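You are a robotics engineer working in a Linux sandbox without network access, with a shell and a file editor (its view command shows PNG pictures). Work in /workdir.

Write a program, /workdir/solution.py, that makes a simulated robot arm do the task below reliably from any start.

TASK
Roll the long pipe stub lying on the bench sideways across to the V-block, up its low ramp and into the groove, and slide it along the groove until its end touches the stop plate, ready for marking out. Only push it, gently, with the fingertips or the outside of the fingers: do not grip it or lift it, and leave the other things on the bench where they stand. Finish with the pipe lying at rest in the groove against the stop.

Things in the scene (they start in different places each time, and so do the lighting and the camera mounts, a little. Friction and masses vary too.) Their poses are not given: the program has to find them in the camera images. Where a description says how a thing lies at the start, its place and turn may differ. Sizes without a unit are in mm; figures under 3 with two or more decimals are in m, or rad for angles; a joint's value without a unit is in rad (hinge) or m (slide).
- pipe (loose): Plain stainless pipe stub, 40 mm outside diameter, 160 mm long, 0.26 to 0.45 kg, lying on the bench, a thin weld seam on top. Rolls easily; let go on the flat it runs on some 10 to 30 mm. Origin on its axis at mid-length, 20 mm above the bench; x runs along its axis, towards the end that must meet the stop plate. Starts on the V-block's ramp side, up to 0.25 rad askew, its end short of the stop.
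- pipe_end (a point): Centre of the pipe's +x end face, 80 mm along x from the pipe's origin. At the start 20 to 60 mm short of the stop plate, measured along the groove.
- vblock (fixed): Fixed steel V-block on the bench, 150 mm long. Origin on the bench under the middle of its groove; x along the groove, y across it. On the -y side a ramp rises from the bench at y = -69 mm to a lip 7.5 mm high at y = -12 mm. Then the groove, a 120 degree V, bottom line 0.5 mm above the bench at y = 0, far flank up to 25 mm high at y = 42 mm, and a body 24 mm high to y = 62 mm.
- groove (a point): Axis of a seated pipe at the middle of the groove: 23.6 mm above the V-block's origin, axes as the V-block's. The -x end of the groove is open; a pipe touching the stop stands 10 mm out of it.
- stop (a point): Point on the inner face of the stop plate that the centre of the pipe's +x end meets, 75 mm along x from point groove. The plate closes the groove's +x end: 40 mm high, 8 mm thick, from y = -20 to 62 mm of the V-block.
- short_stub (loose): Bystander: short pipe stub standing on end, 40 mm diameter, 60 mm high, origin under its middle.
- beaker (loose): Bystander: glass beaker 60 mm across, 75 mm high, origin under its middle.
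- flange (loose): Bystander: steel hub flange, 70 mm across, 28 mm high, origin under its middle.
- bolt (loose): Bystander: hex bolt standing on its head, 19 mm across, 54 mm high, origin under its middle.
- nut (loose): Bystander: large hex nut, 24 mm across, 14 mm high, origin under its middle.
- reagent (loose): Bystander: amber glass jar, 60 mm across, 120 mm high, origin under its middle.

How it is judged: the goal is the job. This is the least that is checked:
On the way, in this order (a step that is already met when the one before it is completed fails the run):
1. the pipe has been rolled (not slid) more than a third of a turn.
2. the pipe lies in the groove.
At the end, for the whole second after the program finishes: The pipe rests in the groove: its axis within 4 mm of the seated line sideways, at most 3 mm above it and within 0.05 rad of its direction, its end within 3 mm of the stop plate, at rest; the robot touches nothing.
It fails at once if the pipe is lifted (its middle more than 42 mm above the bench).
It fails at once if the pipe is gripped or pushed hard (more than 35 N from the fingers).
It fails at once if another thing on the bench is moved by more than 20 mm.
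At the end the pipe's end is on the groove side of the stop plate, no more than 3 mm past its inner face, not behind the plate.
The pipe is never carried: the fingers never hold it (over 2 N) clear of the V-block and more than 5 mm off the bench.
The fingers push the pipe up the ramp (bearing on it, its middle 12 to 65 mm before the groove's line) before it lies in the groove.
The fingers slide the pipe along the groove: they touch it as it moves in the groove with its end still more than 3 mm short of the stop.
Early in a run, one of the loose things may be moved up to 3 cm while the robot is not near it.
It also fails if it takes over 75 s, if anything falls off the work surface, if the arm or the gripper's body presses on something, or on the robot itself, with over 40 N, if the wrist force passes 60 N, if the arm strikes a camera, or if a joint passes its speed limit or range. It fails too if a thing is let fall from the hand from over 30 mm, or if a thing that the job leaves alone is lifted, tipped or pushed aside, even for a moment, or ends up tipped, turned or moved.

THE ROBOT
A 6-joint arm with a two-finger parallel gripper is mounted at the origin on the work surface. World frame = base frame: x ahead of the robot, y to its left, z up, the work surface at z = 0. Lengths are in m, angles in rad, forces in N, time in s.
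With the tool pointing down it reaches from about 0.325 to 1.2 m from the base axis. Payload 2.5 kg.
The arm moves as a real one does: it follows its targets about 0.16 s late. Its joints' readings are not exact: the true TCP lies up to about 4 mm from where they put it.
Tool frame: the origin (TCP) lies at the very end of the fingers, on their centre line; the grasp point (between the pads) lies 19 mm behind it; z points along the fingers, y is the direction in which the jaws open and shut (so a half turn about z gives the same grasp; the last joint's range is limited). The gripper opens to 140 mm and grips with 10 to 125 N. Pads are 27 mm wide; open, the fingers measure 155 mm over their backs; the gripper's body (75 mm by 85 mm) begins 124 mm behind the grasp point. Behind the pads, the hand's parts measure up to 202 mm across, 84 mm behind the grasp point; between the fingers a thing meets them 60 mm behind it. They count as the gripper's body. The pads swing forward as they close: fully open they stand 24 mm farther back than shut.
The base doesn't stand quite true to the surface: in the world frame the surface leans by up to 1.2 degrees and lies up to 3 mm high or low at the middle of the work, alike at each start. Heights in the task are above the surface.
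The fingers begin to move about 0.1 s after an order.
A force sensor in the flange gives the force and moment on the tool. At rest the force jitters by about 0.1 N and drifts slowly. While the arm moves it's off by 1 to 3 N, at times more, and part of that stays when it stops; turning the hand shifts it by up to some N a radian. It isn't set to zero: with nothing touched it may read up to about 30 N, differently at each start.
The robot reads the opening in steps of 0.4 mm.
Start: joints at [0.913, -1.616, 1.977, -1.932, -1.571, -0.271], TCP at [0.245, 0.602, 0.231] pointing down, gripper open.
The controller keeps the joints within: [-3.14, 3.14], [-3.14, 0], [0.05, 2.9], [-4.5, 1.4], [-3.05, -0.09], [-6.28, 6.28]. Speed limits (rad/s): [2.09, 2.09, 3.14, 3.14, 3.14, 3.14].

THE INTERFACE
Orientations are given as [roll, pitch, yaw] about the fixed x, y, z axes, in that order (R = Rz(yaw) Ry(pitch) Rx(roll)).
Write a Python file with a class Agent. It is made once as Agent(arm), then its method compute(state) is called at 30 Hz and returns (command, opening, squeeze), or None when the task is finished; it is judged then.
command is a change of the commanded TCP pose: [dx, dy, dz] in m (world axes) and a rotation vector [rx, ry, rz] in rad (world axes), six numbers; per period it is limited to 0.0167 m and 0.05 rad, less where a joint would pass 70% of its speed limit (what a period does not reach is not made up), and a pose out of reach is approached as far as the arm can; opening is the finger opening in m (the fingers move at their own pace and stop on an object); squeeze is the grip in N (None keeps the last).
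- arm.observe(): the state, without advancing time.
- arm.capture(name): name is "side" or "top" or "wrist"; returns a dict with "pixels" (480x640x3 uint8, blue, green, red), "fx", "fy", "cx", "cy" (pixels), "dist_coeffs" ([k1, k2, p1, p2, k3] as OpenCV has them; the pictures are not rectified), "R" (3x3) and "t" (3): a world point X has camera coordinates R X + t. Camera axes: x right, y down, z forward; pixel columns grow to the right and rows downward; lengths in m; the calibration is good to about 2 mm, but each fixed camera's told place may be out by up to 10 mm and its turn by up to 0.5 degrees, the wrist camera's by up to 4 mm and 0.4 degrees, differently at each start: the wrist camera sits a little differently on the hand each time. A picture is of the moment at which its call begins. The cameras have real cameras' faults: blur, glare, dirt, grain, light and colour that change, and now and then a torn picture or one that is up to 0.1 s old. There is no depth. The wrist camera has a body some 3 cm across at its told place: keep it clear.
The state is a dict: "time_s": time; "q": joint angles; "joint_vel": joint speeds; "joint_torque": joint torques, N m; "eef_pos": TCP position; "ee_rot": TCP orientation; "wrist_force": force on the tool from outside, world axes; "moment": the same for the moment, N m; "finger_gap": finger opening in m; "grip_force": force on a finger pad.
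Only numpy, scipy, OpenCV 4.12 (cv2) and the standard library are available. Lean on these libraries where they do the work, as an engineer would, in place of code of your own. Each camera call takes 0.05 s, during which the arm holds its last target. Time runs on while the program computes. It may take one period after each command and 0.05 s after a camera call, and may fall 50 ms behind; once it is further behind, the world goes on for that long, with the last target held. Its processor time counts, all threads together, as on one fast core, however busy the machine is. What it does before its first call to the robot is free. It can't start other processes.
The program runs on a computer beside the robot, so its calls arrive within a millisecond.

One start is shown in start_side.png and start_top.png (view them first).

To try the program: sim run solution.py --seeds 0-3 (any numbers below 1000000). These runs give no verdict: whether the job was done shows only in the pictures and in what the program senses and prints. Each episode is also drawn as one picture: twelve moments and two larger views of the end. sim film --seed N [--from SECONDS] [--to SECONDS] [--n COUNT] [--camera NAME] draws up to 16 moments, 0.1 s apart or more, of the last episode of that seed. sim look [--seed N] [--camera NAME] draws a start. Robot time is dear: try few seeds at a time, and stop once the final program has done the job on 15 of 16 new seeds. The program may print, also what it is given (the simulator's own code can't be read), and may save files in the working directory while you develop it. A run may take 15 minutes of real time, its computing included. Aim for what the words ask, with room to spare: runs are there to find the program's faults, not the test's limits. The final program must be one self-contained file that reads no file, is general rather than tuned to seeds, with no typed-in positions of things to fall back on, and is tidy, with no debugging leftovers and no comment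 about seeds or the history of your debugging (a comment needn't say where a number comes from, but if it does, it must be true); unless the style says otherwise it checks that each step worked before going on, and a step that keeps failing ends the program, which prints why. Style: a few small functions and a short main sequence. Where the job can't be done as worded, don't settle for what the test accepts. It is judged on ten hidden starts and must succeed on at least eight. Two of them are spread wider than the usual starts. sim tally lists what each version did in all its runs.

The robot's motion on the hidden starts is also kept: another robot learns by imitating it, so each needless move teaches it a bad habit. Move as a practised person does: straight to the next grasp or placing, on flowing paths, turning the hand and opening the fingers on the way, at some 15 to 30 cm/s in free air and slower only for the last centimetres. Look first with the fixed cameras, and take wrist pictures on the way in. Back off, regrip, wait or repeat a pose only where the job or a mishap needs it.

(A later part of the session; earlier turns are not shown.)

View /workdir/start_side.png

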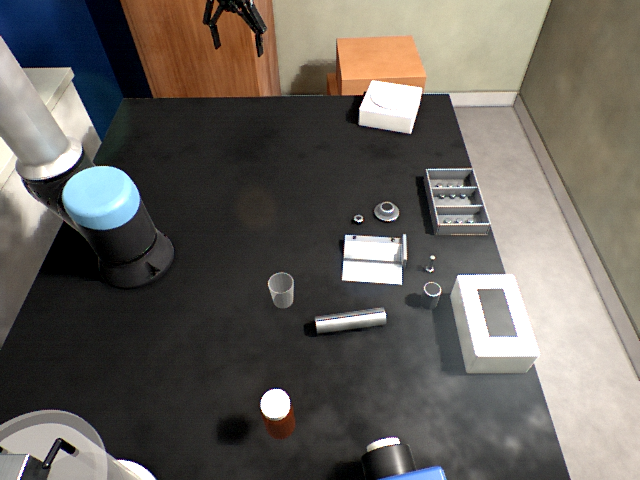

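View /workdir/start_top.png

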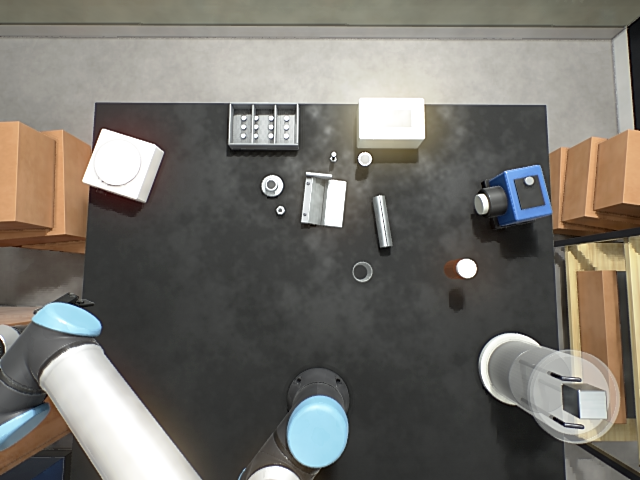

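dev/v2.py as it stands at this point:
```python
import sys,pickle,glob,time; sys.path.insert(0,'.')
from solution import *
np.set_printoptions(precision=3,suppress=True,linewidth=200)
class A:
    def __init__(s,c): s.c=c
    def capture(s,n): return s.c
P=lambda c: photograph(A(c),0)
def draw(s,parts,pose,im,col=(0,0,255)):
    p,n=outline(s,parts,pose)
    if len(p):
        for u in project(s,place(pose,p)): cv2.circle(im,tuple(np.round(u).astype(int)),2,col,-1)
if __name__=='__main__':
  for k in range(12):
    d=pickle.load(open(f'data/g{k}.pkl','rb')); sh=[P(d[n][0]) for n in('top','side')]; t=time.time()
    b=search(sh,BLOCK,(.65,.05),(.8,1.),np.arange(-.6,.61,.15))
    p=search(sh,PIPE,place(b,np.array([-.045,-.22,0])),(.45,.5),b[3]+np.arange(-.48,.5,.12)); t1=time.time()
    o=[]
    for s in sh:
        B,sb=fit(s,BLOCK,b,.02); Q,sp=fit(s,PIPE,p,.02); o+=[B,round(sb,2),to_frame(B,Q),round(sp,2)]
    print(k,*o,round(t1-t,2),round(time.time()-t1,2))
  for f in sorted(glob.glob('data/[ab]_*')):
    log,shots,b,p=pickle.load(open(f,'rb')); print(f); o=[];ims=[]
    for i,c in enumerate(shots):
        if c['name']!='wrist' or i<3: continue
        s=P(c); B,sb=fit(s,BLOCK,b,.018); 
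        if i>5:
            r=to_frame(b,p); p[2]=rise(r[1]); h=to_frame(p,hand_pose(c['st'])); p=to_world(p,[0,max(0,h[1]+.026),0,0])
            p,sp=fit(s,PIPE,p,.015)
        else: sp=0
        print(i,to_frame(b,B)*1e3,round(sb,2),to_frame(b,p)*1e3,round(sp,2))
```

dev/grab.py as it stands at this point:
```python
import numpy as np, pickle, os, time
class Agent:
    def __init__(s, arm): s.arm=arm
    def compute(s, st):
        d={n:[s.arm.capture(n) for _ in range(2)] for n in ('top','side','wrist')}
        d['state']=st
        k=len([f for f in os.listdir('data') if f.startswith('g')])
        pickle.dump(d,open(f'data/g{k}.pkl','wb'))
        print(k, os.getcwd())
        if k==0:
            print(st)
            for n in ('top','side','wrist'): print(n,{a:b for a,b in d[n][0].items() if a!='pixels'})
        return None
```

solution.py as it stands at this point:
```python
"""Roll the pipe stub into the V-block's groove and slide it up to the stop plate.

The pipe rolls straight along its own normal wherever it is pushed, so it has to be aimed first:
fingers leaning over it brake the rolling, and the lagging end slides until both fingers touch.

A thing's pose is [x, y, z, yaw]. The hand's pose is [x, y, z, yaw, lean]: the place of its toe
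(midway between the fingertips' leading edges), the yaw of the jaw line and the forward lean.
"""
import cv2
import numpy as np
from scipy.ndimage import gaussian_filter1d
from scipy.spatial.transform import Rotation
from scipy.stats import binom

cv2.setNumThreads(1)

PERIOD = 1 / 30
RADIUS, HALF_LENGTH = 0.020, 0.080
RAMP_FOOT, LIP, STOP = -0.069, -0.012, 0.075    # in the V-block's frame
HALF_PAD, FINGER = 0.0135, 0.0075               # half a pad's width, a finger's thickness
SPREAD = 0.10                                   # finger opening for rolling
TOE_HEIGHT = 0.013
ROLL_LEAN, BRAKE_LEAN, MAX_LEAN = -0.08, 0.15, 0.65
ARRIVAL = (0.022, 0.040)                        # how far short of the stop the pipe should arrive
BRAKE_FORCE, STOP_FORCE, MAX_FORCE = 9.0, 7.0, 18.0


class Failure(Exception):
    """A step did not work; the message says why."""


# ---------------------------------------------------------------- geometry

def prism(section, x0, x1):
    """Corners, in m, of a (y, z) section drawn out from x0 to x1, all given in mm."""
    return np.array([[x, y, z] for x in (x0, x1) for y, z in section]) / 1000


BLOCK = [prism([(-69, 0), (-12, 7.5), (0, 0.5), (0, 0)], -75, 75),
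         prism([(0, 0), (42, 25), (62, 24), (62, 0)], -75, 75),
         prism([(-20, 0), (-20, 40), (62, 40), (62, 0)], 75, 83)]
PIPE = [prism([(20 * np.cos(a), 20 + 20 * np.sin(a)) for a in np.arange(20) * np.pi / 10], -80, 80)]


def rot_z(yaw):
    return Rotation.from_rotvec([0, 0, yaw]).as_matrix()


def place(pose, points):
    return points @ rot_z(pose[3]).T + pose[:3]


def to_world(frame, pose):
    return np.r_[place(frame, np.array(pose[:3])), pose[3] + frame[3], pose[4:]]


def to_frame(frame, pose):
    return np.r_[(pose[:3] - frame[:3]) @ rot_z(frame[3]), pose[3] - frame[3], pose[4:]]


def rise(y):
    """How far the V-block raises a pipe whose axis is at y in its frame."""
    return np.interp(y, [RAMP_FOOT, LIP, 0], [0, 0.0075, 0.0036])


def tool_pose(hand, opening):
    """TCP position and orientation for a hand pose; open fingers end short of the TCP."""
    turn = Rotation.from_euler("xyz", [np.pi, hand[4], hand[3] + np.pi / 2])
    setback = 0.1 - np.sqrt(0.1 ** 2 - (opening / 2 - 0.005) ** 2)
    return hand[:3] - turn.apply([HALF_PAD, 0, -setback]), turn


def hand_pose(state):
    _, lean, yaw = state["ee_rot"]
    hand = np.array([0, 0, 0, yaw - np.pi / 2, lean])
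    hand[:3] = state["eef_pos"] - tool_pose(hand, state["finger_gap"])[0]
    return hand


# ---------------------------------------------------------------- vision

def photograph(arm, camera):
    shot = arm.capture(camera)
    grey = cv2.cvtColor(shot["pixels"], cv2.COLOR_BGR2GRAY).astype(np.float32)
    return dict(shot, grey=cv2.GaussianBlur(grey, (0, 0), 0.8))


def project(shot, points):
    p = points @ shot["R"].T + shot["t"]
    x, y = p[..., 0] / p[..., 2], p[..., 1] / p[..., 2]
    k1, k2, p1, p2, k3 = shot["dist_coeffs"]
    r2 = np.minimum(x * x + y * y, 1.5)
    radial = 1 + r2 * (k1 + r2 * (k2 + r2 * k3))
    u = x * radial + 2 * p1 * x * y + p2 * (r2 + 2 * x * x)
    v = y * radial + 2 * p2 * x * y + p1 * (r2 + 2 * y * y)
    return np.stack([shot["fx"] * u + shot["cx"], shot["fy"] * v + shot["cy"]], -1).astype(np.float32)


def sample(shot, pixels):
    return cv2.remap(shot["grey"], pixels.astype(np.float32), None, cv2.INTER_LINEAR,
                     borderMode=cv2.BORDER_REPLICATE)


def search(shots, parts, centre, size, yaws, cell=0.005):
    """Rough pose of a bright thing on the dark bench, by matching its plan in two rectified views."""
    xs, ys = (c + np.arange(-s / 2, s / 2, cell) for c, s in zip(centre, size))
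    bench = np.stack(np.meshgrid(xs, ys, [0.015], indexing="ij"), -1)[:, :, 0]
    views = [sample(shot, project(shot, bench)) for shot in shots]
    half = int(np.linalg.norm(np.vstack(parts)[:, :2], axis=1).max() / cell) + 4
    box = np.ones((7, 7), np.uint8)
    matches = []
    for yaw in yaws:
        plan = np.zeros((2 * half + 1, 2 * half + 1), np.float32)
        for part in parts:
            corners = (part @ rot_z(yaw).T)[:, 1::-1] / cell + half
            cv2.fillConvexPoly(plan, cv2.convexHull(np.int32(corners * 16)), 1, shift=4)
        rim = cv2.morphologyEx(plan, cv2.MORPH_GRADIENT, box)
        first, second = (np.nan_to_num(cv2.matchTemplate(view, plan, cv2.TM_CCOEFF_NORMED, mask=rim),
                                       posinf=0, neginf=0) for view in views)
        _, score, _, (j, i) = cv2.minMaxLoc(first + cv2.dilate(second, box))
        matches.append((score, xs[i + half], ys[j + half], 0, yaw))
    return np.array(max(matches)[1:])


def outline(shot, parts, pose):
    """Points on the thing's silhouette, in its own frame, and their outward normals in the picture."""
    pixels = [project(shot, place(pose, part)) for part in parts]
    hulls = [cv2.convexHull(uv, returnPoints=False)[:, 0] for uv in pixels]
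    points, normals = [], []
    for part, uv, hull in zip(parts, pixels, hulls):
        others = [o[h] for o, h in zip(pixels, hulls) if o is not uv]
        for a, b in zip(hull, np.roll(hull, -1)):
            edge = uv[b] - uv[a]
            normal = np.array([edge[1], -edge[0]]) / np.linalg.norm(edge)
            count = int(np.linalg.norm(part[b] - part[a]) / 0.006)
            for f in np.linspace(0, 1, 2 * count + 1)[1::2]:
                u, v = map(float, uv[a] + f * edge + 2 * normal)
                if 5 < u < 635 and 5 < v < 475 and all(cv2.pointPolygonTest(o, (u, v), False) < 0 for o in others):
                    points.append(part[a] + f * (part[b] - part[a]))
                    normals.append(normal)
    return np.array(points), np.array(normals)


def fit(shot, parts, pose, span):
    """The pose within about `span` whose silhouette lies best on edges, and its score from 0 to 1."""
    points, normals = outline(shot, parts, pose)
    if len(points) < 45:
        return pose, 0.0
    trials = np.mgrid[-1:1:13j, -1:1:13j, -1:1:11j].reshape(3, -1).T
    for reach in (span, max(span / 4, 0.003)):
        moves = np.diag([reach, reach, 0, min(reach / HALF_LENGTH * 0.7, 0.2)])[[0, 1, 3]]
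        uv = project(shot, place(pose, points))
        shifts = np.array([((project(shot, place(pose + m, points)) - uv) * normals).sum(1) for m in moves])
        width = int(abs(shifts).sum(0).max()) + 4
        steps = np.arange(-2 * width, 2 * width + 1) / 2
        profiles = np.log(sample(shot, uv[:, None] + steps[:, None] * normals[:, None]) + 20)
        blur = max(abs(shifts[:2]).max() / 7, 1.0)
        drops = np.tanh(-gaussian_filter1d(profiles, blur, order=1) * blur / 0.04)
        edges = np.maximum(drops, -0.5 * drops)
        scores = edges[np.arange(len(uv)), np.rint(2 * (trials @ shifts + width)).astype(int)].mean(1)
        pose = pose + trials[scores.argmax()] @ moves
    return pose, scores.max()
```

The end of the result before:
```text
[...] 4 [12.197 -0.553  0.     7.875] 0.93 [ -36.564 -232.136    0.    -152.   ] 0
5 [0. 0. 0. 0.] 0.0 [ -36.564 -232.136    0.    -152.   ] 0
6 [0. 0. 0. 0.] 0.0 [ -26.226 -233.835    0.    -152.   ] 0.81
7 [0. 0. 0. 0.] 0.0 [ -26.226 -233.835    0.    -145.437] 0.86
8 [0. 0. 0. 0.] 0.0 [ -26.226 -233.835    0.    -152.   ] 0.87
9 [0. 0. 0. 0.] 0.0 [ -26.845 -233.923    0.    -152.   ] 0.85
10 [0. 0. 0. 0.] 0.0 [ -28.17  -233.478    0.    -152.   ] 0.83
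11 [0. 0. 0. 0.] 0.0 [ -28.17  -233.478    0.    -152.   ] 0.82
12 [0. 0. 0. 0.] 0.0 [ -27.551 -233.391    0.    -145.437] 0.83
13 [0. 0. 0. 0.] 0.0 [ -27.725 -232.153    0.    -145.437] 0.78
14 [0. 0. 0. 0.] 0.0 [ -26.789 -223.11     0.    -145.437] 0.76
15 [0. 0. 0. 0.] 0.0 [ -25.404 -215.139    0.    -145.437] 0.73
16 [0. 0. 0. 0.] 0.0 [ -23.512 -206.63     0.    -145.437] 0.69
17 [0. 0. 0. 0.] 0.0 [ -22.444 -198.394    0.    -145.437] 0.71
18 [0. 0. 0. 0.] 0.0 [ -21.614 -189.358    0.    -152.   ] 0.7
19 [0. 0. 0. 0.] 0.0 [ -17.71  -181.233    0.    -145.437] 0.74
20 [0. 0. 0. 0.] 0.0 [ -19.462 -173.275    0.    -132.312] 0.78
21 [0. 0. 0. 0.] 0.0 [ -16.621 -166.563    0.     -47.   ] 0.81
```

```bash
cd /workdir; cat > dev/v3.py <<'E'
import sys; sys.path.insert(0,'dev')
from v2 import *
from scipy.ndimage import maximum_filter1d
def mk(bp,sat,neg,mode,n=13,sig=1.6):
  trials = np.mgrid[-1:1:n*1j, -1:1:n*1j, -1:1:13j].reshape(3, -1).T
  def fit(shot, parts, pose, span):
    points, normals = outline(shot, parts, pose)
    for reach in (span, max(span / 4, 0.003)):
        moves = np.diag([reach, reach, 0, min(reach / HALF_LENGTH * 0.7, 0.2)])[[0, 1, 3]]
        uv = project(shot, place(pose, points))
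        shifts = np.array([((project(shot, place(pose + m, points)) - uv) * normals).sum(1) for m in moves])
        width = int(abs(shifts).sum(0).max()) + 8
        steps = np.arange(-2 * width, 2 * width + 1) / 2
        profiles = np.log(sample(shot, uv[:, None] + steps[:, None] * normals[:, None]) + 20)
        step=abs(shifts[:2]).max()*4/(n-1)
        blur = max(step/3,sig) if mode==0 else sig
        d=-gaussian_filter1d(profiles, blur, order=1)
        d=d-bp*gaussian_filter1d(d,blur*3)
        drops = np.tanh(d * blur / sat)
        edges = np.maximum(drops, -neg * drops)
        if mode==1: edges=maximum_filter1d(edges,int(step/2)*2+1)
        scores = edges[np.arange(len(uv)), np.rint(2 * (trials @ shifts + width)).astype(int)].mean(1)
        pose = pose + trials[scores.argmax()] @ moves
    return pose, scores.max()
  return fit
D=[]
ref=mk(1,.015,.5,0,25)
for f in sorted(glob.glob('data/[ab]_*')):
    log,shots,b,p=pickle.load(open(f,'rb'))
    for i,c in enumerate(shots):
        if c['name']!='wrist' or i<6 or (f.endswith('a_593.pkl') and i>21): continue
        s=P(c); r=to_frame(b,p); h=to_frame(p,hand_pose(c['st'])); p=to_world(p,[0,max(0,h[1]+.03),0,0]); p[2]=rise(to_frame(b,p)[1])
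        p,sp=ref(s,PIPE,p,.015); p,sp=ref(s,PIPE,p,.005)
        if i>11: D.append((s,p))
        if i>11 and ('594' in f or '593' in f): print(i,to_frame(b,p)*1e3,round(sp,2))
for cfg in [(0,.04,.5,0),(1,.04,.5,0),(1,.015,.5,0),(1,.015,0,0),(1,.015,.5,1),(1,.03,.5,1),(1,.015,.5,0,19),(1,.008,.5,0,19),(1,.03,.5,0,19),(1,.015,.8,0,19),(1,.015,.3,0,19)]:
    f=mk(*cfg); rng=np.random.default_rng(0); E=[];S=[];S0=[]; t=time.time()
    for s,p in D:
        for _ in range(4):
            q,sc=f(s,PIPE,p+rng.uniform(-1,1,4)*[.008,.011,0,.09],.015); E.append(q-p); S.append(sc)
    t=(time.time()-t)/len(E)
    for s,p in D: S0.append(f(s,PIPE,p+[.03,.07,0,0],.015)[1])
    E=abs(np.array(E)); print(cfg,(E[:,0]>.003).mean().round(3),(E[:,1]>.003).mean().round(3),(E[:,3]>.025).mean().round(3),np.percentile(S,[0,10,50]),np.percentile(S0,[50,90,100]),round(t,3))
E
OMP_NUM_THREADS=1 python3 dev/v3.py
```

```text
12 [ -44.97  -166.842    0.     220.74 ] 0.46
13 [ -45.373 -176.776    0.     220.74 ] 0.52
14 [ -46.626 -161.196    0.     214.177] 0.49
15 [ -49.817 -146.43     0.     209.802] 0.49
16 [ -53.378 -130.106    0.     216.365] 0.53
17 [ -57.124 -114.919    0.     216.365] 0.54
18 [ -62.805 -100.131    0.     216.365] 0.5
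19 [-63.337 -88.36    0.    206.521] 0.44
20 [-69.187 -62.867   0.    199.958] 0.5
21 [-57.635 -78.325   1.663  85.115] 0.46
12 [ -47.533 -168.495    0.     216.365] 0.47
13 [ -45.268 -177.055    0.     220.74 ] 0.53
14 [ -45.375 -179.208    0.     210.896] 0.53
15 [ -46.313 -161.217    0.     216.365] 0.52
16 [ -48.702 -154.543    0.     216.365] 0.54
17 [ -50.339 -146.729    0.     210.896] 0.52
18 [ -50.388 -140.714    0.     161.677] 0.56
19 [ -50.067 -134.011    0.     123.396] 0.44
12 [ -52.737 -231.777    0.    -226.906] 0.85
13 [ -51.316 -225.408    0.    -224.354] 0.88
14 [ -49.184 -216.969    0.    -224.354] 0.84
15 [ -47.303 -208.948    0.    -224.354] 0.9
16 [ -45.371 -200.976    0.    -234.198] 0.78
17 [ -43.797 -192.403    0.    -223.26 ] 0.82
18 [ -41.513 -184.969    0.    -217.792] 0.75
19 [ -41.543 -180.209    0.    -147.792] 0.67
20 [ -41.096 -174.537    0.     -85.083] 0.62
(0, 0.04, 0.5, 0) 0.069 0.141 0.065 [0.346 0.47  0.751] [0.275 0.565 0.742] 0.014
(1, 0.04, 0.5, 0) 0.072 0.033 0.018 [0.148 0.301 0.663] [0.147 0.456 0.707] 0.012
(1, 0.015, 0.5, 0) 0.094 0.069 0.033 [0.284 0.457 0.802] [0.285 0.619 0.758] 0.012
(1, 0.015, 0, 0) 0.185 0.141 0.029 [0.26  0.371 0.707] [0.25  0.585 0.761] 0.012
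(1, 0.015, 0.5, 1) 0.047 0.04 0.0 [0.476 0.549 0.873] [0.358 0.65  0.767] 0.011
(1, 0.03, 0.5, 1) 0.047 0.025 0.007 [0.322 0.4   0.78 ] [0.229 0.529 0.743] 0.012
(1, 0.015, 0.5, 0, 19) 0.047 0.025 0.004 [0.37  0.49  0.817] [0.304 0.62  0.752] 0.016
(1, 0.008, 0.5, 0, 19) 0.069 0.069 0.007 [0.504 0.595 0.865] [0.447 0.716 0.803] 0.019
(1, 0.03, 0.5, 0, 19) 0.054 0.022 0.0 [0.223 0.368 0.727] [0.189 0.527 0.739] 0.015
(1, 0.015, 0.8, 0, 19) 0.054 0.029 0.004 [0.399 0.531 0.87 ] [0.326 0.628 0.775] 0.014
(1, 0.015, 0.3, 0, 19) 0.065 0.033 0.004 [0.351 0.46  0.788] [0.289 0.623 0.751] 0.015
```

```bash
cd /workdir; python3 - <<'E'
s=open('dev/v3.py').read()
s=s.replace("def mk(bp,sat,neg,mode,n=13,sig=1.6):","def mk(lam,sat,neg,mode,n=13,ws=.1,wide=10,endw=1,sig=1.6):")
s=s.replace("d=d-bp*gaussian_filter1d(d,blur*3)","soft=gaussian_filter1d(d,wide); d=d-gaussian_filter1d(d,blur*3)")
s=s.replace("edges = np.maximum(drops, -neg * drops)","edges = (1-lam)*np.maximum(drops, -neg * drops)+lam*np.tanh(soft*wide/ws)")
s=s.replace(".max()) + 8",".max()) + 12")
s=s.replace(".astype(int)].mean(1)",".astype(int)]@(W/W.sum())").replace("    for reach in","    W=np.where(abs(points[:,0])>.0799,endw,1.)\n    for reach in")
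s=s.replace("ref=mk(1,.015,.5,0,25)","ref=mk(.4,.02,.5,1,21,.15,10,2)")
i=s.index("for cfg in"); j=s.index("\n",i)
s=s[:i]+"for cfg in [(l,sat,.5,1,13,.15,10,e) for l in(0,.25,.4,.6) for sat in(.015,.03) for e in(1,2,3)]:"+s[j:]
open('dev/v3.py','w').write(s)
E
OMP_NUM_THREADS=1 python3 dev/v3.py
```

```text
12 [ -41.838 -184.997    0.     213.083] 0.52
13 [ -42.985 -176.489    0.     211.26 ] 0.52
14 [ -46.908 -161.22     0.     211.26 ] 0.51
15 [ -50.087 -146.53     0.     212.354] 0.52
16 [ -55.623 -130.502    0.     221.104] 0.54
17 [ -57.353 -115.085    0.     212.719] 0.56
18 [-61.    -99.79    0.    215.271] 0.45
19 [-63.342 -88.497   0.    205.427] 0.38
20 [-69.445 -62.949   0.    199.958] 0.4
21 [-72.76  -57.953   1.656  85.115] 0.34
12 [ -41.764 -185.003    0.     213.083] 0.5
13 [ -45.094 -177.034    0.     220.01 ] 0.52
14 [ -45.273 -169.356    0.     214.542] 0.51
15 [ -47.355 -164.704    0.     214.542] 0.51
16 [ -48.153 -154.345    0.     216.729] 0.53
17 [ -50.214 -146.612    0.     212.719] 0.53
18 [ -50.38  -140.423    0.     163.5  ] 0.53
19 [ -50.532 -133.966    0.     122.667] 0.49
12 [ -52.772 -231.976    0.    -229.094] 0.75
13 [ -51.286 -225.477    0.    -223.625] 0.72
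14 [ -49.211 -217.059    0.    -224.354] 0.67
15 [ -47.376 -208.889    0.    -224.354] 0.7
16 [ -45.399 -200.851    0.    -234.198] 0.63
17 [ -44.047 -192.482    0.    -217.792] 0.63
18 [ -41.45  -184.7      0.    -217.792] 0.56
19 [ -41.5   -180.192    0.    -151.073] 0.51
20 [ -41.868 -175.08     0.     -85.448] 0.5
(0, 0.015, 0.5, 1, 13, 0.15, 10, 1) 0.011 0.025 0.011 [0.436 0.555 0.874] [0.356 0.659 0.768] 0.013
(0, 0.015, 0.5, 1, 13, 0.15, 10, 2) 0.004 0.047 0.025 [0.368 0.571 0.849] [0.344 0.62  0.794] 0.017
(0, 0.015, 0.5, 1, 13, 0.15, 10, 3) 0.004 0.04 0.029 [0.389 0.584 0.831] [0.322 0.6   0.819] 0.013
(0, 0.03, 0.5, 1, 13, 0.15, 10, 1) 0.022 0.047 0.018 [0.319 0.399 0.78 ] [0.236 0.523 0.744] 0.015
(0, 0.03, 0.5, 1, 13, 0.15, 10, 2) 0.004 0.033 0.018 [0.266 0.422 0.763] [0.232 0.495 0.731] 0.016
(0, 0.03, 0.5, 1, 13, 0.15, 10, 3) 0.004 0.04 0.033 [0.259 0.44  0.744] [0.216 0.472 0.723] 0.016
(0.25, 0.015, 0.5, 1, 13, 0.15, 10, 1) 0.007 0.022 0.007 [0.382 0.545 0.79 ] [0.294 0.601 0.754] 0.013
(0.25, 0.015, 0.5, 1, 13, 0.15, 10, 2) 0.0 0.033 0.018 [0.341 0.569 0.779] [0.288 0.572 0.746] 0.014
(0.25, 0.015, 0.5, 1, 13, 0.15, 10, 3) 0.0 0.04 0.033 [0.367 0.584 0.764] [0.281 0.56  0.74 ] 0.013
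(0.25, 0.03, 0.5, 1, 13, 0.15, 10, 1) 0.007 0.018 0.011 [0.326 0.428 0.722] [0.204 0.475 0.735] 0.015
(0.25, 0.03, 0.5, 1, 13, 0.15, 10, 2) 0.004 0.033 0.014 [0.291 0.461 0.712] [0.19  0.513 0.724] 0.015
(0.25, 0.03, 0.5, 1, 13, 0.15, 10, 3) 0.0 0.029 0.025 [0.276 0.483 0.699] [0.189 0.498 0.717] 0.017
(0.4, 0.015, 0.5, 1, 13, 0.15, 10, 1) 0.004 0.014 0.014 [0.351 0.54  0.753] [0.31  0.569 0.746] 0.016
(0.4, 0.015, 0.5, 1, 13, 0.15, 10, 2) 0.0 0.022 0.018 [0.332 0.572 0.738] [0.282 0.565 0.738] 0.016
(0.4, 0.015, 0.5, 1, 13, 0.15, 10, 3) 0.0 0.025 0.033 [0.344 0.59  0.726] [0.268 0.542 0.733] 0.015
(0.4, 0.03, 0.5, 1, 13, 0.15, 10, 1) 0.004 0.018 0.004 [0.31  0.447 0.7  ] [0.231 0.482 0.73 ] 0.016
(0.4, 0.03, 0.5, 1, 13, 0.15, 10, 2) 0.0 0.014 0.018 [0.306 0.483 0.686] [0.211 0.486 0.721] 0.015
(0.4, 0.03, 0.5, 1, 13, 0.15, 10, 3) 0.0 0.033 0.033 [0.287 0.505 0.668] [0.214 0.49  0.714] 0.02
(0.6, 0.015, 0.5, 1, 13, 0.15, 10, 1) 0.018 0.014 0.014 [0.345 0.47  0.698] [0.294 0.559 0.736] 0.014
(0.6, 0.015, 0.5, 1, 13, 0.15, 10, 2) 0.014 0.014 0.036 [0.369 0.496 0.693] [0.285 0.55  0.729] 0.014
(0.6, 0.015, 0.5, 1, 13, 0.15, 10, 3) 0.007 0.018 0.051 [0.341 0.511 0.679] [0.267 0.52  0.724] 0.011
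(0.6, 0.03, 0.5, 1, 13, 0.15, 10, 1) 0.025 0.018 0.011 [0.303 0.415 0.664] [0.255 0.509 0.725] 0.012
(0.6, 0.03, 0.5, 1, 13, 0.15, 10, 2) 0.018 0.022 0.04 [0.312 0.444 0.656] [0.238 0.488 0.717] 0.013
(0.6, 0.03, 0.5, 1, 13, 0.15, 10, 3) 0.011 0.022 0.058 [0.302 0.47  0.644] [0.23  0.474 0.711] 0.019
```

```bash
cd /workdir; python3 - <<'E'
s=open('solution.py').read()
s=s.replace("from scipy.ndimage import gaussian_filter1d\nfrom scipy.spatial.transform import Rotation\nfrom scipy.stats import binom","from scipy.interpolate import BPoly\nfrom scipy.ndimage import gaussian_filter1d, maximum_filter1d\nfrom scipy.spatial.transform import Rotation")
s=s.replace('''A thing's pose is [x, y, z, yaw]. The hand's pose is [x, y, z, yaw, lean]: the place of its toe
(midway between the fingertips' leading edges), the yaw of the jaw line and the forward lean.''','''A thing's pose is [x, y, z, yaw]. The hand's pose is [x, y, z, yaw, lean, opening]: the place of
its toe (midway between the fingertips' leading edges), the yaw of the jaw line, the forward lean.''')
a=s.index("PERIOD ="); b=s.index("class Failure")
s=s[:a]+'''RADIUS, HALF_LENGTH = 0.020, 0.080
RAMP_FOOT, LIP, STOP = -0.069, -0.012, 0.075    # in the V-block's frame
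HALF_PAD, FINGER = 0.0135, 0.0075               # half a pad's width, a finger's thickness

SPREAD = 0.10                                   # finger opening for rolling
TOE_LOW, TOE_HIGH = 0.013, 0.018                # toe height on the flat and at the block
CLEARANCE = 0.014                               # left between finger and pipe on coming down
ROLL_LEAN, BRAKE_LEAN, MAX_LEAN = -0.08, 0.18, 0.65
ARRIVAL_GAP = (0.024, 0.038)                    # how far short of the stop the pipe should arrive
AIM_TOLERANCE = 0.04
BRAKE_FORCE, PUSH_LIMIT, STOP_FORCE = 8.0, 13.0, 8.0
PIPE_SCORE, BLOCK_SCORE = 0.28, 0.55            # least scores of a believable fit
TRIES = 3


'''+s[b:]
a=s.index("def tool_pose"); b=s.index("# ---------------------------------------------------------------- vision")
s=s[:a]+'''def tool_pose(hand):
    """TCP position and orientation for a hand pose; open fingers end short of the TCP."""
    turn = Rotation.from_euler("xyz", [np.pi, hand[4], hand[3] + np.pi / 2])
    setback = 0.1 - np.sqrt(0.1 ** 2 - (hand[5] / 2 - 0.005) ** 2)
    return hand[:3] - turn.apply([HALF_PAD, 0, -setback]), turn


def hand_pose(state):
    _, lean, yaw = state["ee_rot"]
    hand = np.array([0, 0, 0, yaw - np.pi / 2, lean, state["finger_gap"]])
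    hand[:3] = state["eef_pos"] - tool_pose(hand)[0]
    return hand


def standoff(skew):
    """Distance from the toe to the pipe's axis when a finger touches a pipe skewed to the hand."""
    return RADIUS + (SPREAD / 2 + FINGER) * abs(skew)


def stop_gap(pipe):
    """From the pipe's end to the stop plate; the pose is in the block's frame, as in those below."""
    return STOP - HALF_LENGTH - pipe[0]


def heading(pipe):
    """The smallest yaw at which the pipe rolls to a good place in the groove."""
    gap = stop_gap(pipe)
    return np.clip((np.clip(gap, *ARRIVAL_GAP) - gap) / max(-pipe[1], 0.1), -0.25, 0.25)


def is_aimed(pipe):
    return abs(pipe[3] - heading(pipe)) < AIM_TOLERANCE


def is_seated(pipe):
    return abs(pipe[1]) < 0.005 and abs(pipe[3]) < 0.05


def towards(value, goal, step):
    return value + np.clip(goal - value, -step, step)


def limited(vector, length):
    return vector * length / max(np.linalg.norm(vector), length)


'''+s[b:]
a=s.index("def fit(")
s=s[:a]+'''def edge_strength(profiles):
    """How much each place on the outward profiles looks like a silhouette.

    Sharp steps count either way, as the steel may be darker than what lies behind it. A broad fall
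    from bright to dark counts too, which tells the pipe's side from its seam and its shadow.
    """
    fall = -gaussian_filter1d(np.log(profiles + 20), 1.6, order=1)
    sharp = np.tanh((fall - gaussian_filter1d(fall, 5)) / 0.012)
    broad = np.tanh(gaussian_filter1d(fall, 10) / 0.015)
    return 0.65 * np.maximum(sharp, -sharp / 2) + 0.35 * broad


def fit(shot, parts, pose, span):
    """The pose within about `span` whose silhouette lies best on edges, and its score (at most 1)."""
    points, normals = outline(shot, parts, pose)
    if len(points) < 45:
        return pose, 0.0
    trials = np.mgrid[-1:1:13j, -1:1:13j, -1:1:13j].reshape(3, -1).T
    for reach in np.geomspace(span, 0.0035, 2 if span < 0.025 else 3):
        moves = np.array([[reach, 0, 0, 0], [0, reach, 0, 0], [0, 0, 0, min(9 * reach, 0.2)]])
        uv = project(shot, place(pose, points))
        shifts = np.array([((project(shot, place(pose + m, points)) - uv) * normals).sum(1) for m in moves])
        width = int(abs(shifts).sum(0).max()) + 12
        steps = np.arange(-2 * width, 2 * width + 1) / 2
        edges = edge_strength(sample(shot, uv[:, None] + steps[:, None] * normals[:, None]))
        edges = maximum_filter1d(edges, int(abs(shifts[:2]).max() / 6) * 2 + 1)
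        scores = edges[np.arange(len(uv)), np.rint(2 * (trials @ shifts + width)).astype(int)].mean(1)
        pose = pose + trials[scores.argmax()] @ moves
    return pose, scores.max()


def survey(arm):
    """World poses of the V-block and the pipe, from the two fixed cameras."""
    for _ in range(TRIES):
        shots = [photograph(arm, camera) for camera in ("top", "side")]
        block = search(shots, BLOCK, (0.65, 0.0), (0.8, 1.1), np.linspace(-0.6, 0.6, 9))
        ramp_side = place(block, np.array([-0.045, -0.22, 0]))
        pipe = search(shots, PIPE, ramp_side, (0.45, 0.5), block[3] + np.linspace(-0.48, 0.48, 9))
        fits = [(fit(shot, BLOCK, block, 0.02), fit(shot, PIPE, pipe, 0.02)) for shot in shots]
        good = [(b, p) for (b, b_score), (p, p_score) in fits if min(b_score, p_score) > BLOCK_SCORE]
        if good:
            return np.mean(good, axis=0)
    raise Failure("the fixed cameras do not show the V-block and the pipe")


# ---------------------------------------------------------------- the robot

class Agent:
    """Each step of the job is a generator that yields one command per period."""

    def __init__(self, arm):
        self.arm = arm
        self.state = None
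        self.job = self.main()
        self.force = self.zero = np.zeros(3)
        self.speed = self.looked_at = 0.0
        self.seen_at = -np.inf

    def compute(self, state):
        self.dt = min(state["time_s"] - (self.state or state)["time_s"], 0.1)
        self.state = state
        self.force = 0.4 * self.force + 0.6 * state["wrist_force"]
        try:
            return next(self.job, None)
        except Failure as failure:
            print("Stopped:", failure)
            return None

    def main(self):
        self.hand = hand_pose(self.state)
        self.target = tool_pose(self.hand)
        self.block, self.pipe = survey(self.arm)
        self.block_fits = [self.block]
        yield from self.approach()
        yield from self.aim()
        yield from self.roll_in()
        for _ in range(TRIES):
            yield from self.slide()
            if self.at_stop():
                print("Done: the pipe lies in the groove against the stop.")
                return
        raise Failure("the pipe does not end up in the groove against the stop")

    # -- sensing

    def local(self, pose):
        return to_frame(self.block, pose)

    def load(self):
        """Force on the hand since it was last zeroed, in the block's frame."""
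        return (self.force - self.zero) @ rot_z(self.block[3])

    def watch(self):
        """Five times a second, update the block and the pipe from a wrist picture."""
        now, hand = self.state["time_s"], hand_pose(self.state)
        if now - self.looked_at < 0.2 or self.local(hand)[1] > 0.08:
            return
        self.looked_at = now
        shot = photograph(self.arm, "wrist")
        block, score = fit(shot, BLOCK, self.block, 0.018)
        if score > BLOCK_SCORE:
            self.block_fits.append(block)
            self.block = np.median(self.block_fits, axis=0)
        _, behind, height, skew = to_frame(self.pipe, hand[:4])
        if height < RADIUS:
            self.pipe = to_world(self.pipe, [0, max(behind + standoff(skew), 0), 0, 0])
            self.pipe[2] = rise(self.local(self.pipe)[1])
        if behind < 0.03:
            pipe, score = fit(shot, PIPE, self.pipe, 0.015 if height < RADIUS else 0.04)
            if score > PIPE_SCORE:
                self.pipe, self.seen_at = pipe, now

    def inspect(self):
        """The pipe's pose in the block's frame, both from one picture; None if it is not at the groove."""
        shot = photograph(self.arm, "wrist")
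        block, score = fit(shot, BLOCK, self.block, 0.008)
        block = block if score > BLOCK_SCORE else self.block
        pipe, score = fit(shot, PIPE, to_world(block, [self.local(self.pipe)[0], 0, rise(0), 0]), 0.018)
        if score < PIPE_SCORE:
            return None
        self.pipe = pipe
        return to_frame(block, pipe)

    def at_stop(self):
        views = (self.inspect() for _ in range(TRIES))
        return any(pipe is not None and is_seated(pipe) and abs(stop_gap(pipe)) < 0.003 for pipe in views)

    # -- moving

    def command(self, hand):
        """The command that takes the target to this hand pose, as far as one period allows."""
        self.hand = hand
        (position, turn), (last_position, last_turn) = tool_pose(hand), self.target
        move = limited(position - last_position, 0.014)
        spin = limited((turn * last_turn.inv()).as_rotvec(), 0.04)
        self.target = last_position + move, Rotation.from_rotvec(spin) * last_turn
        return np.r_[move, spin], hand[5], 10.0

    def glide(self, route, top_speed):
        """Follow the Bezier curve from here through the hand poses route(), which may change on the way."""
        points = np.array([self.hand, *route()])
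        along = speed = 0.0
        while along < 1:
            points[1:] += (route() - points[1:]) * self.dt / 0.2
            curve, ahead = BPoly(points[:, None], [0, 1]), np.linspace(along, 1, 60)
            lengths = np.r_[0, np.linalg.norm(np.diff(curve(ahead)[:, :3], axis=0), axis=1).cumsum()]
            speed = min(top_speed, speed + 0.6 * self.dt, np.sqrt(0.7 * lengths[-1]) + 0.01)
            along = np.interp(speed * self.dt, lengths, ahead)
            yield self.command(curve(along))

    def push(self, speed, yaw, lean):
        """One period of pushing the pipe sideways, centred on it and slowing as the force rises."""
        if self.state["time_s"] - self.seen_at > 2.0:
            raise Failure("lost sight of the pipe while rolling it")
        self.speed = towards(self.speed, speed, 0.2 * self.dt)
        ease = np.clip((PUSH_LIMIT - np.linalg.norm(self.load())) / 5, -1.5, 1)
        velocity = [-1.5 * to_frame(self.pipe, self.hand)[0], self.speed * ease, 0]
        hand = self.local(self.hand + np.r_[rot_z(self.pipe[3]) @ velocity * self.dt, 0, 0, 0])
        hand[2] = np.interp(hand[1], [RAMP_FOOT - RADIUS, LIP - RADIUS], [TOE_LOW, TOE_HIGH])
        hand[3] = towards(hand[3], yaw, 0.3 * self.dt)
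        hand[4] = towards(hand[4], min(lean, MAX_LEAN), 0.6 * self.dt)
        yield self.command(to_world(self.block, hand))
        self.watch()

    # -- the steps

    def approach(self):
        """Fly over the block and the pipe, looking at both, and come down behind the pipe."""
        def route():
            pipe = self.local(self.pipe)
            yaw, lean = heading(pipe), ROLL_LEAN if is_aimed(pipe) else BRAKE_LEAN
            back = standoff(pipe[3] - yaw) + CLEARANCE
            x, y, _ = place(pipe, np.array([0, -back, 0]))
            return np.array([to_world(self.block, pose) for pose in (
                [x, y + 0.25, 0.25, yaw, 0, SPREAD],
                [x, y - 0.06, 0.24, yaw, 0, SPREAD],
                [x, y, TOE_LOW, yaw, lean, SPREAD])])

        for command in self.glide(route, 0.28):
            yield command
            self.watch()
            if self.hand[2] < 0.06 and self.seen_at < 0:
                raise Failure("the wrist camera does not show the pipe")
        self.zero = self.force

    def aim(self):
        """Turn the pipe onto its heading: lean over it until the force shows that it is braked."""
        deadline = self.state["time_s"] + 12
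        pipe = self.local(self.pipe)
        while not is_aimed(pipe) and pipe[1] < RAMP_FOOT - 0.015 and self.state["time_s"] < deadline:
            lean_rate = 0.035 * (BRAKE_FORCE - np.linalg.norm(self.load()))
            yield from self.push(0.03, heading(pipe), self.hand[4] + lean_rate * self.dt)
            pipe = self.local(self.pipe)
        if not 0.005 < stop_gap(pipe) - pipe[1] * np.tan(pipe[3]) < 0.08:
            raise Failure("could not aim the pipe at the groove")

    def roll_in(self):
        """Roll the pipe across the bench and up the ramp until it drops over the lip."""
        yaw, deadline = self.local(self.hand)[3], self.state["time_s"] + 15
        for goal in LIP - RADIUS + 0.006 + 0.003 * np.arange(TRIES):
            while (y := self.local(self.hand)[1]) < goal and self.state["time_s"] < deadline:
                speed = np.interp(y, [-0.13, -0.09, -0.05, goal], [0.09, 0.06, 0.055, 0.02])
                yield from self.push(speed, np.interp(y, [-0.11, -0.05], [yaw, 0]), ROLL_LEAN)
            for _ in range(TRIES):
                yield from [self.command(self.hand) for _ in range(3)]
                pipe = self.inspect()
                if pipe is not None and is_seated(pipe):
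                    return
        raise Failure("the pipe did not drop into the groove")

    def slide(self):
        """Hop to the pipe's free end, push it with the back of the shut fingers to the stop, and leave."""
        def behind(pipe_x, height):
            return to_world(self.block, [pipe_x - HALF_LENGTH - FINGER, HALF_PAD, height, 0, 0, 0])

        x = self.local(self.pipe)[0] - CLEARANCE
        lift = np.r_[self.hand[:2], 0.095, self.hand[3], 0, 0]
        yield from self.glide(lambda: np.array([lift, behind(x - 0.008, 0.095), behind(x, TOE_HIGH)]), 0.2)
        self.zero, home, speed = self.force, STOP - HALF_LENGTH, 0.0
        while -self.load()[0] < STOP_FORCE and x < home + 0.012:
            speed = min(speed + 0.2 * self.dt, np.clip(3.5 * (home - 0.004 - x), 0.005, 0.05))
            x += speed * self.dt
            yield self.command(behind(x, TOE_HIGH))
        self.pipe = to_world(self.block, [x, 0, rise(0), 0])
        yield self.command(behind(x - 0.003, TOE_HIGH))
        yield from self.glide(lambda: np.array([behind(x - 0.02, 0.025), behind(x, 0.11)]), 0.2)
'''
open('solution.py','w').write(s)
E
cat > dev/log.py <<'E'


import pickle as _pk
class _Arm:
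    def __init__(s,a,o): s.a,s.o=a,o
    def capture(s,n):
        c=s.a.capture(n); s.o.shots.append(dict(c,name=n,st=s.o.state)); return c
_A=Agent
class Agent(_A):
    def __init__(s,arm):
        s.shots=[]; s.log=[]; s.ev=[]; _A.__init__(s,_Arm(arm,s))
    def compute(s,st):
        r=_A.compute(s,st)
        ph=s.job.gi_yieldfrom.__name__ if s.job.gi_frame and s.job.gi_yieldfrom else 'end'
        if hasattr(s,'block'):
            s.log.append(dict(t=st['time_s'],ph=ph,st=st,hand=s.hand,block=s.block,pipe=s.pipe,load=s.load(),target=s.target[0],n=len(s.shots)))
            if len(s.log)<2 or s.log[-2]['ph']!=ph:
                print('%.1f'%st['time_s'],ph,(s.local(s.pipe)*1e3).round(),'lean %.2f'%s.hand[4],'peak %.1f'%max([np.linalg.norm(l['load']) for l in s.log[:-1] if l['ph']==s.log[-2]['ph']!='approach'] or [0]))
        if r is None:
            nm='data/r_%d_%d.pkl'%tuple(s.block_fits[0][:2]*1e3); print(nm,len(s.block_fits))
            _pk.dump((s.log,s.shots,s.block_fits),open(nm,'wb'))
        return r
    def inspect(s):
        r=_A.inspect(s); print('  inspect',None if r is None else (r*1e3).round(1)); return r
E
cat > dev/run.sh <<'E'
cat solution.py dev/log.py > dev/exp.py; sim run dev/exp.py --seeds $1 | grep -v -e printed -e drawn | sed 's/peaks (.*): //'
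E
cat > dev/v4.py <<'E'
import sys; sys.path.insert(0,'dev')
from v2 import *
for k in range(12):
    d=pickle.load(open(f'data/g{k}.pkl','rb')); sh=[P(d[n][0]) for n in('top','side')]
    class Q:
        def capture(s,n): return d[n][0]
    b,p=survey(Q()); print(k,b,to_frame(b,p),np.array([fit(s,m,q,.02)[1] for s in sh for m,q in((BLOCK,b),(PIPE,p))]),np.array([fit(s,m,q+[-.2,.2,0,0],.02)[1] for s in sh for m,q in((BLOCK,b),(PIPE,p))]))
rng=np.random.default_rng(0)
for f in sorted(glob.glob('data/b_*')):
    log,shots,b,p=pickle.load(open(f,'rb'))
    for i in (5,6,7,9,10):
        s=P(shots[i]); q,sc=fit(s,PIPE,p,.02); t=time.time()
        E=np.array([fit(s,PIPE,q+rng.uniform(-1,1,4)*[.035,.035,0,.1],.04)[0]-q for _ in range(20)])
        print(f,i,to_frame(b,q),round(sc,2),(abs(E)>[.003,.003,1,.03]).any(1).mean(),round((time.time()-t)/20,3))
E
OMP_NUM_THREADS=1 python3 dev/v4.py
```

```text
0 [ 0.6    0.173  0.    -0.141] [-0.034 -0.179  0.     0.102] [0.959 0.942 0.988 0.96 ] [0.056 0.131 0.106 0.294]
1 [0.596 0.084 0.    0.146] [-0.051 -0.226  0.    -0.055] [0.974 0.965 0.98  0.959] [0.096 0.077 0.122 0.121]
2 [ 0.629  0.055  0.    -0.117] [-0.041 -0.231  0.    -0.178] [0.992 0.971 0.994 0.99 ] [0.059 0.111 0.431 0.506]
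3 [ 0.521  0.182  0.    -0.122] [-0.041 -0.199  0.    -0.218] [0.989 0.994 0.968 0.99 ] [0.408 0.344 0.238 0.319]
4 [ 0.548 -0.029  0.     0.038] [-0.061 -0.225  0.    -0.189] [0.961 0.991 0.937 0.985] [0.153 0.162 0.175 0.229]
5 [ 0.594  0.086  0.    -0.07 ] [-0.059 -0.234  0.    -0.241] [0.966 0.977 0.939 0.991] [0.065 0.101 0.227 0.386]
6 [0.544 0.073 0.    0.089] [-0.031 -0.231  0.    -0.061] [0.996 0.984 0.991 0.98 ] [0.127 0.101 0.104 0.096]
7 [ 0.619  0.049  0.    -0.03 ] [-0.029 -0.207  0.    -0.09 ] [0.995 0.988 0.988 0.992] [0.399 0.398 0.178 0.225]
8 [ 0.599  0.11   0.    -0.078] [-0.052 -0.184  0.     0.168] [0.942 0.986 0.925 0.963] [0.102 0.134 0.111 0.107]
9 [0.583 0.111 0.    0.085] [-0.035 -0.178  0.     0.205] [0.954 0.978 0.975 0.984] [0.328 0.391 0.126 0.223]
10 [ 0.533  0.019  0.    -0.098] [-0.045 -0.259  0.     0.163] [0.988 0.956 0.981 0.921] [0.162 0.23  0.164 0.381]
11 [ 0.564  0.059  0.    -0.132] [-0.056 -0.178  0.    -0.192] [0.845 0.852 0.975 0.994] [0.033 0.036 0.064 0.11 ]
data/b_534.pkl 5 [-0.043 -0.263  0.     0.18 ] 0.69 0.35 0.025
data/b_534.pkl 6 [-0.043 -0.262  0.     0.175] 0.9 0.0 0.027
data/b_534.pkl 7 [-0.043 -0.262  0.     0.175] 0.91 0.0 0.027
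data/b_534.pkl 9 [-0.043 -0.262  0.     0.175] 0.88 0.0 0.03
data/b_534.pkl 10 [-0.043 -0.262  0.     0.169] 0.85 0.15 0.032
data/b_593.pkl 5 [-0.041 -0.188  0.     0.248] 0.33 0.6 0.025
data/b_593.pkl 6 [-0.042 -0.185  0.     0.215] 0.45 0.0 0.021
data/b_593.pkl 7 [-0.042 -0.185  0.     0.211] 0.47 0.0 0.019
data/b_593.pkl 9 [-0.042 -0.185  0.     0.216] 0.55 0.0 0.022
data/b_593.pkl 10 [-0.041 -0.185  0.     0.211] 0.55 0.05 0.021
data/b_594.pkl 5 [-0.053 -0.233  0.    -0.228] 0.64 0.2 0.018
data/b_594.pkl 6 [-0.052 -0.232  0.    -0.223] 0.83 0.1 0.025
data/b_594.pkl 7 [-0.052 -0.232  0.    -0.228] 0.85 0.15 0.028
data/b_594.pkl 9 [-0.052 -0.232  0.    -0.228] 0.87 0.1 0.024
data/b_594.pkl 10 [-0.052 -0.232  0.    -0.228] 0.85 0.05 0.023
data/b_628.pkl 5 [-0.027 -0.234  0.    -0.152] 0.79 0.1 0.026
data/b_628.pkl 6 [-0.026 -0.234  0.    -0.148] 0.83 0.0 0.027
data/b_628.pkl 7 [-0.027 -0.234  0.    -0.147] 0.88 0.0 0.023
data/b_628.pkl 9 [-0.027 -0.234  0.    -0.147] 0.89 0.1 0.03
data/b_628.pkl 10 [-0.026 -0.234  0.    -0.152] 0.85 0.0 0.033
```

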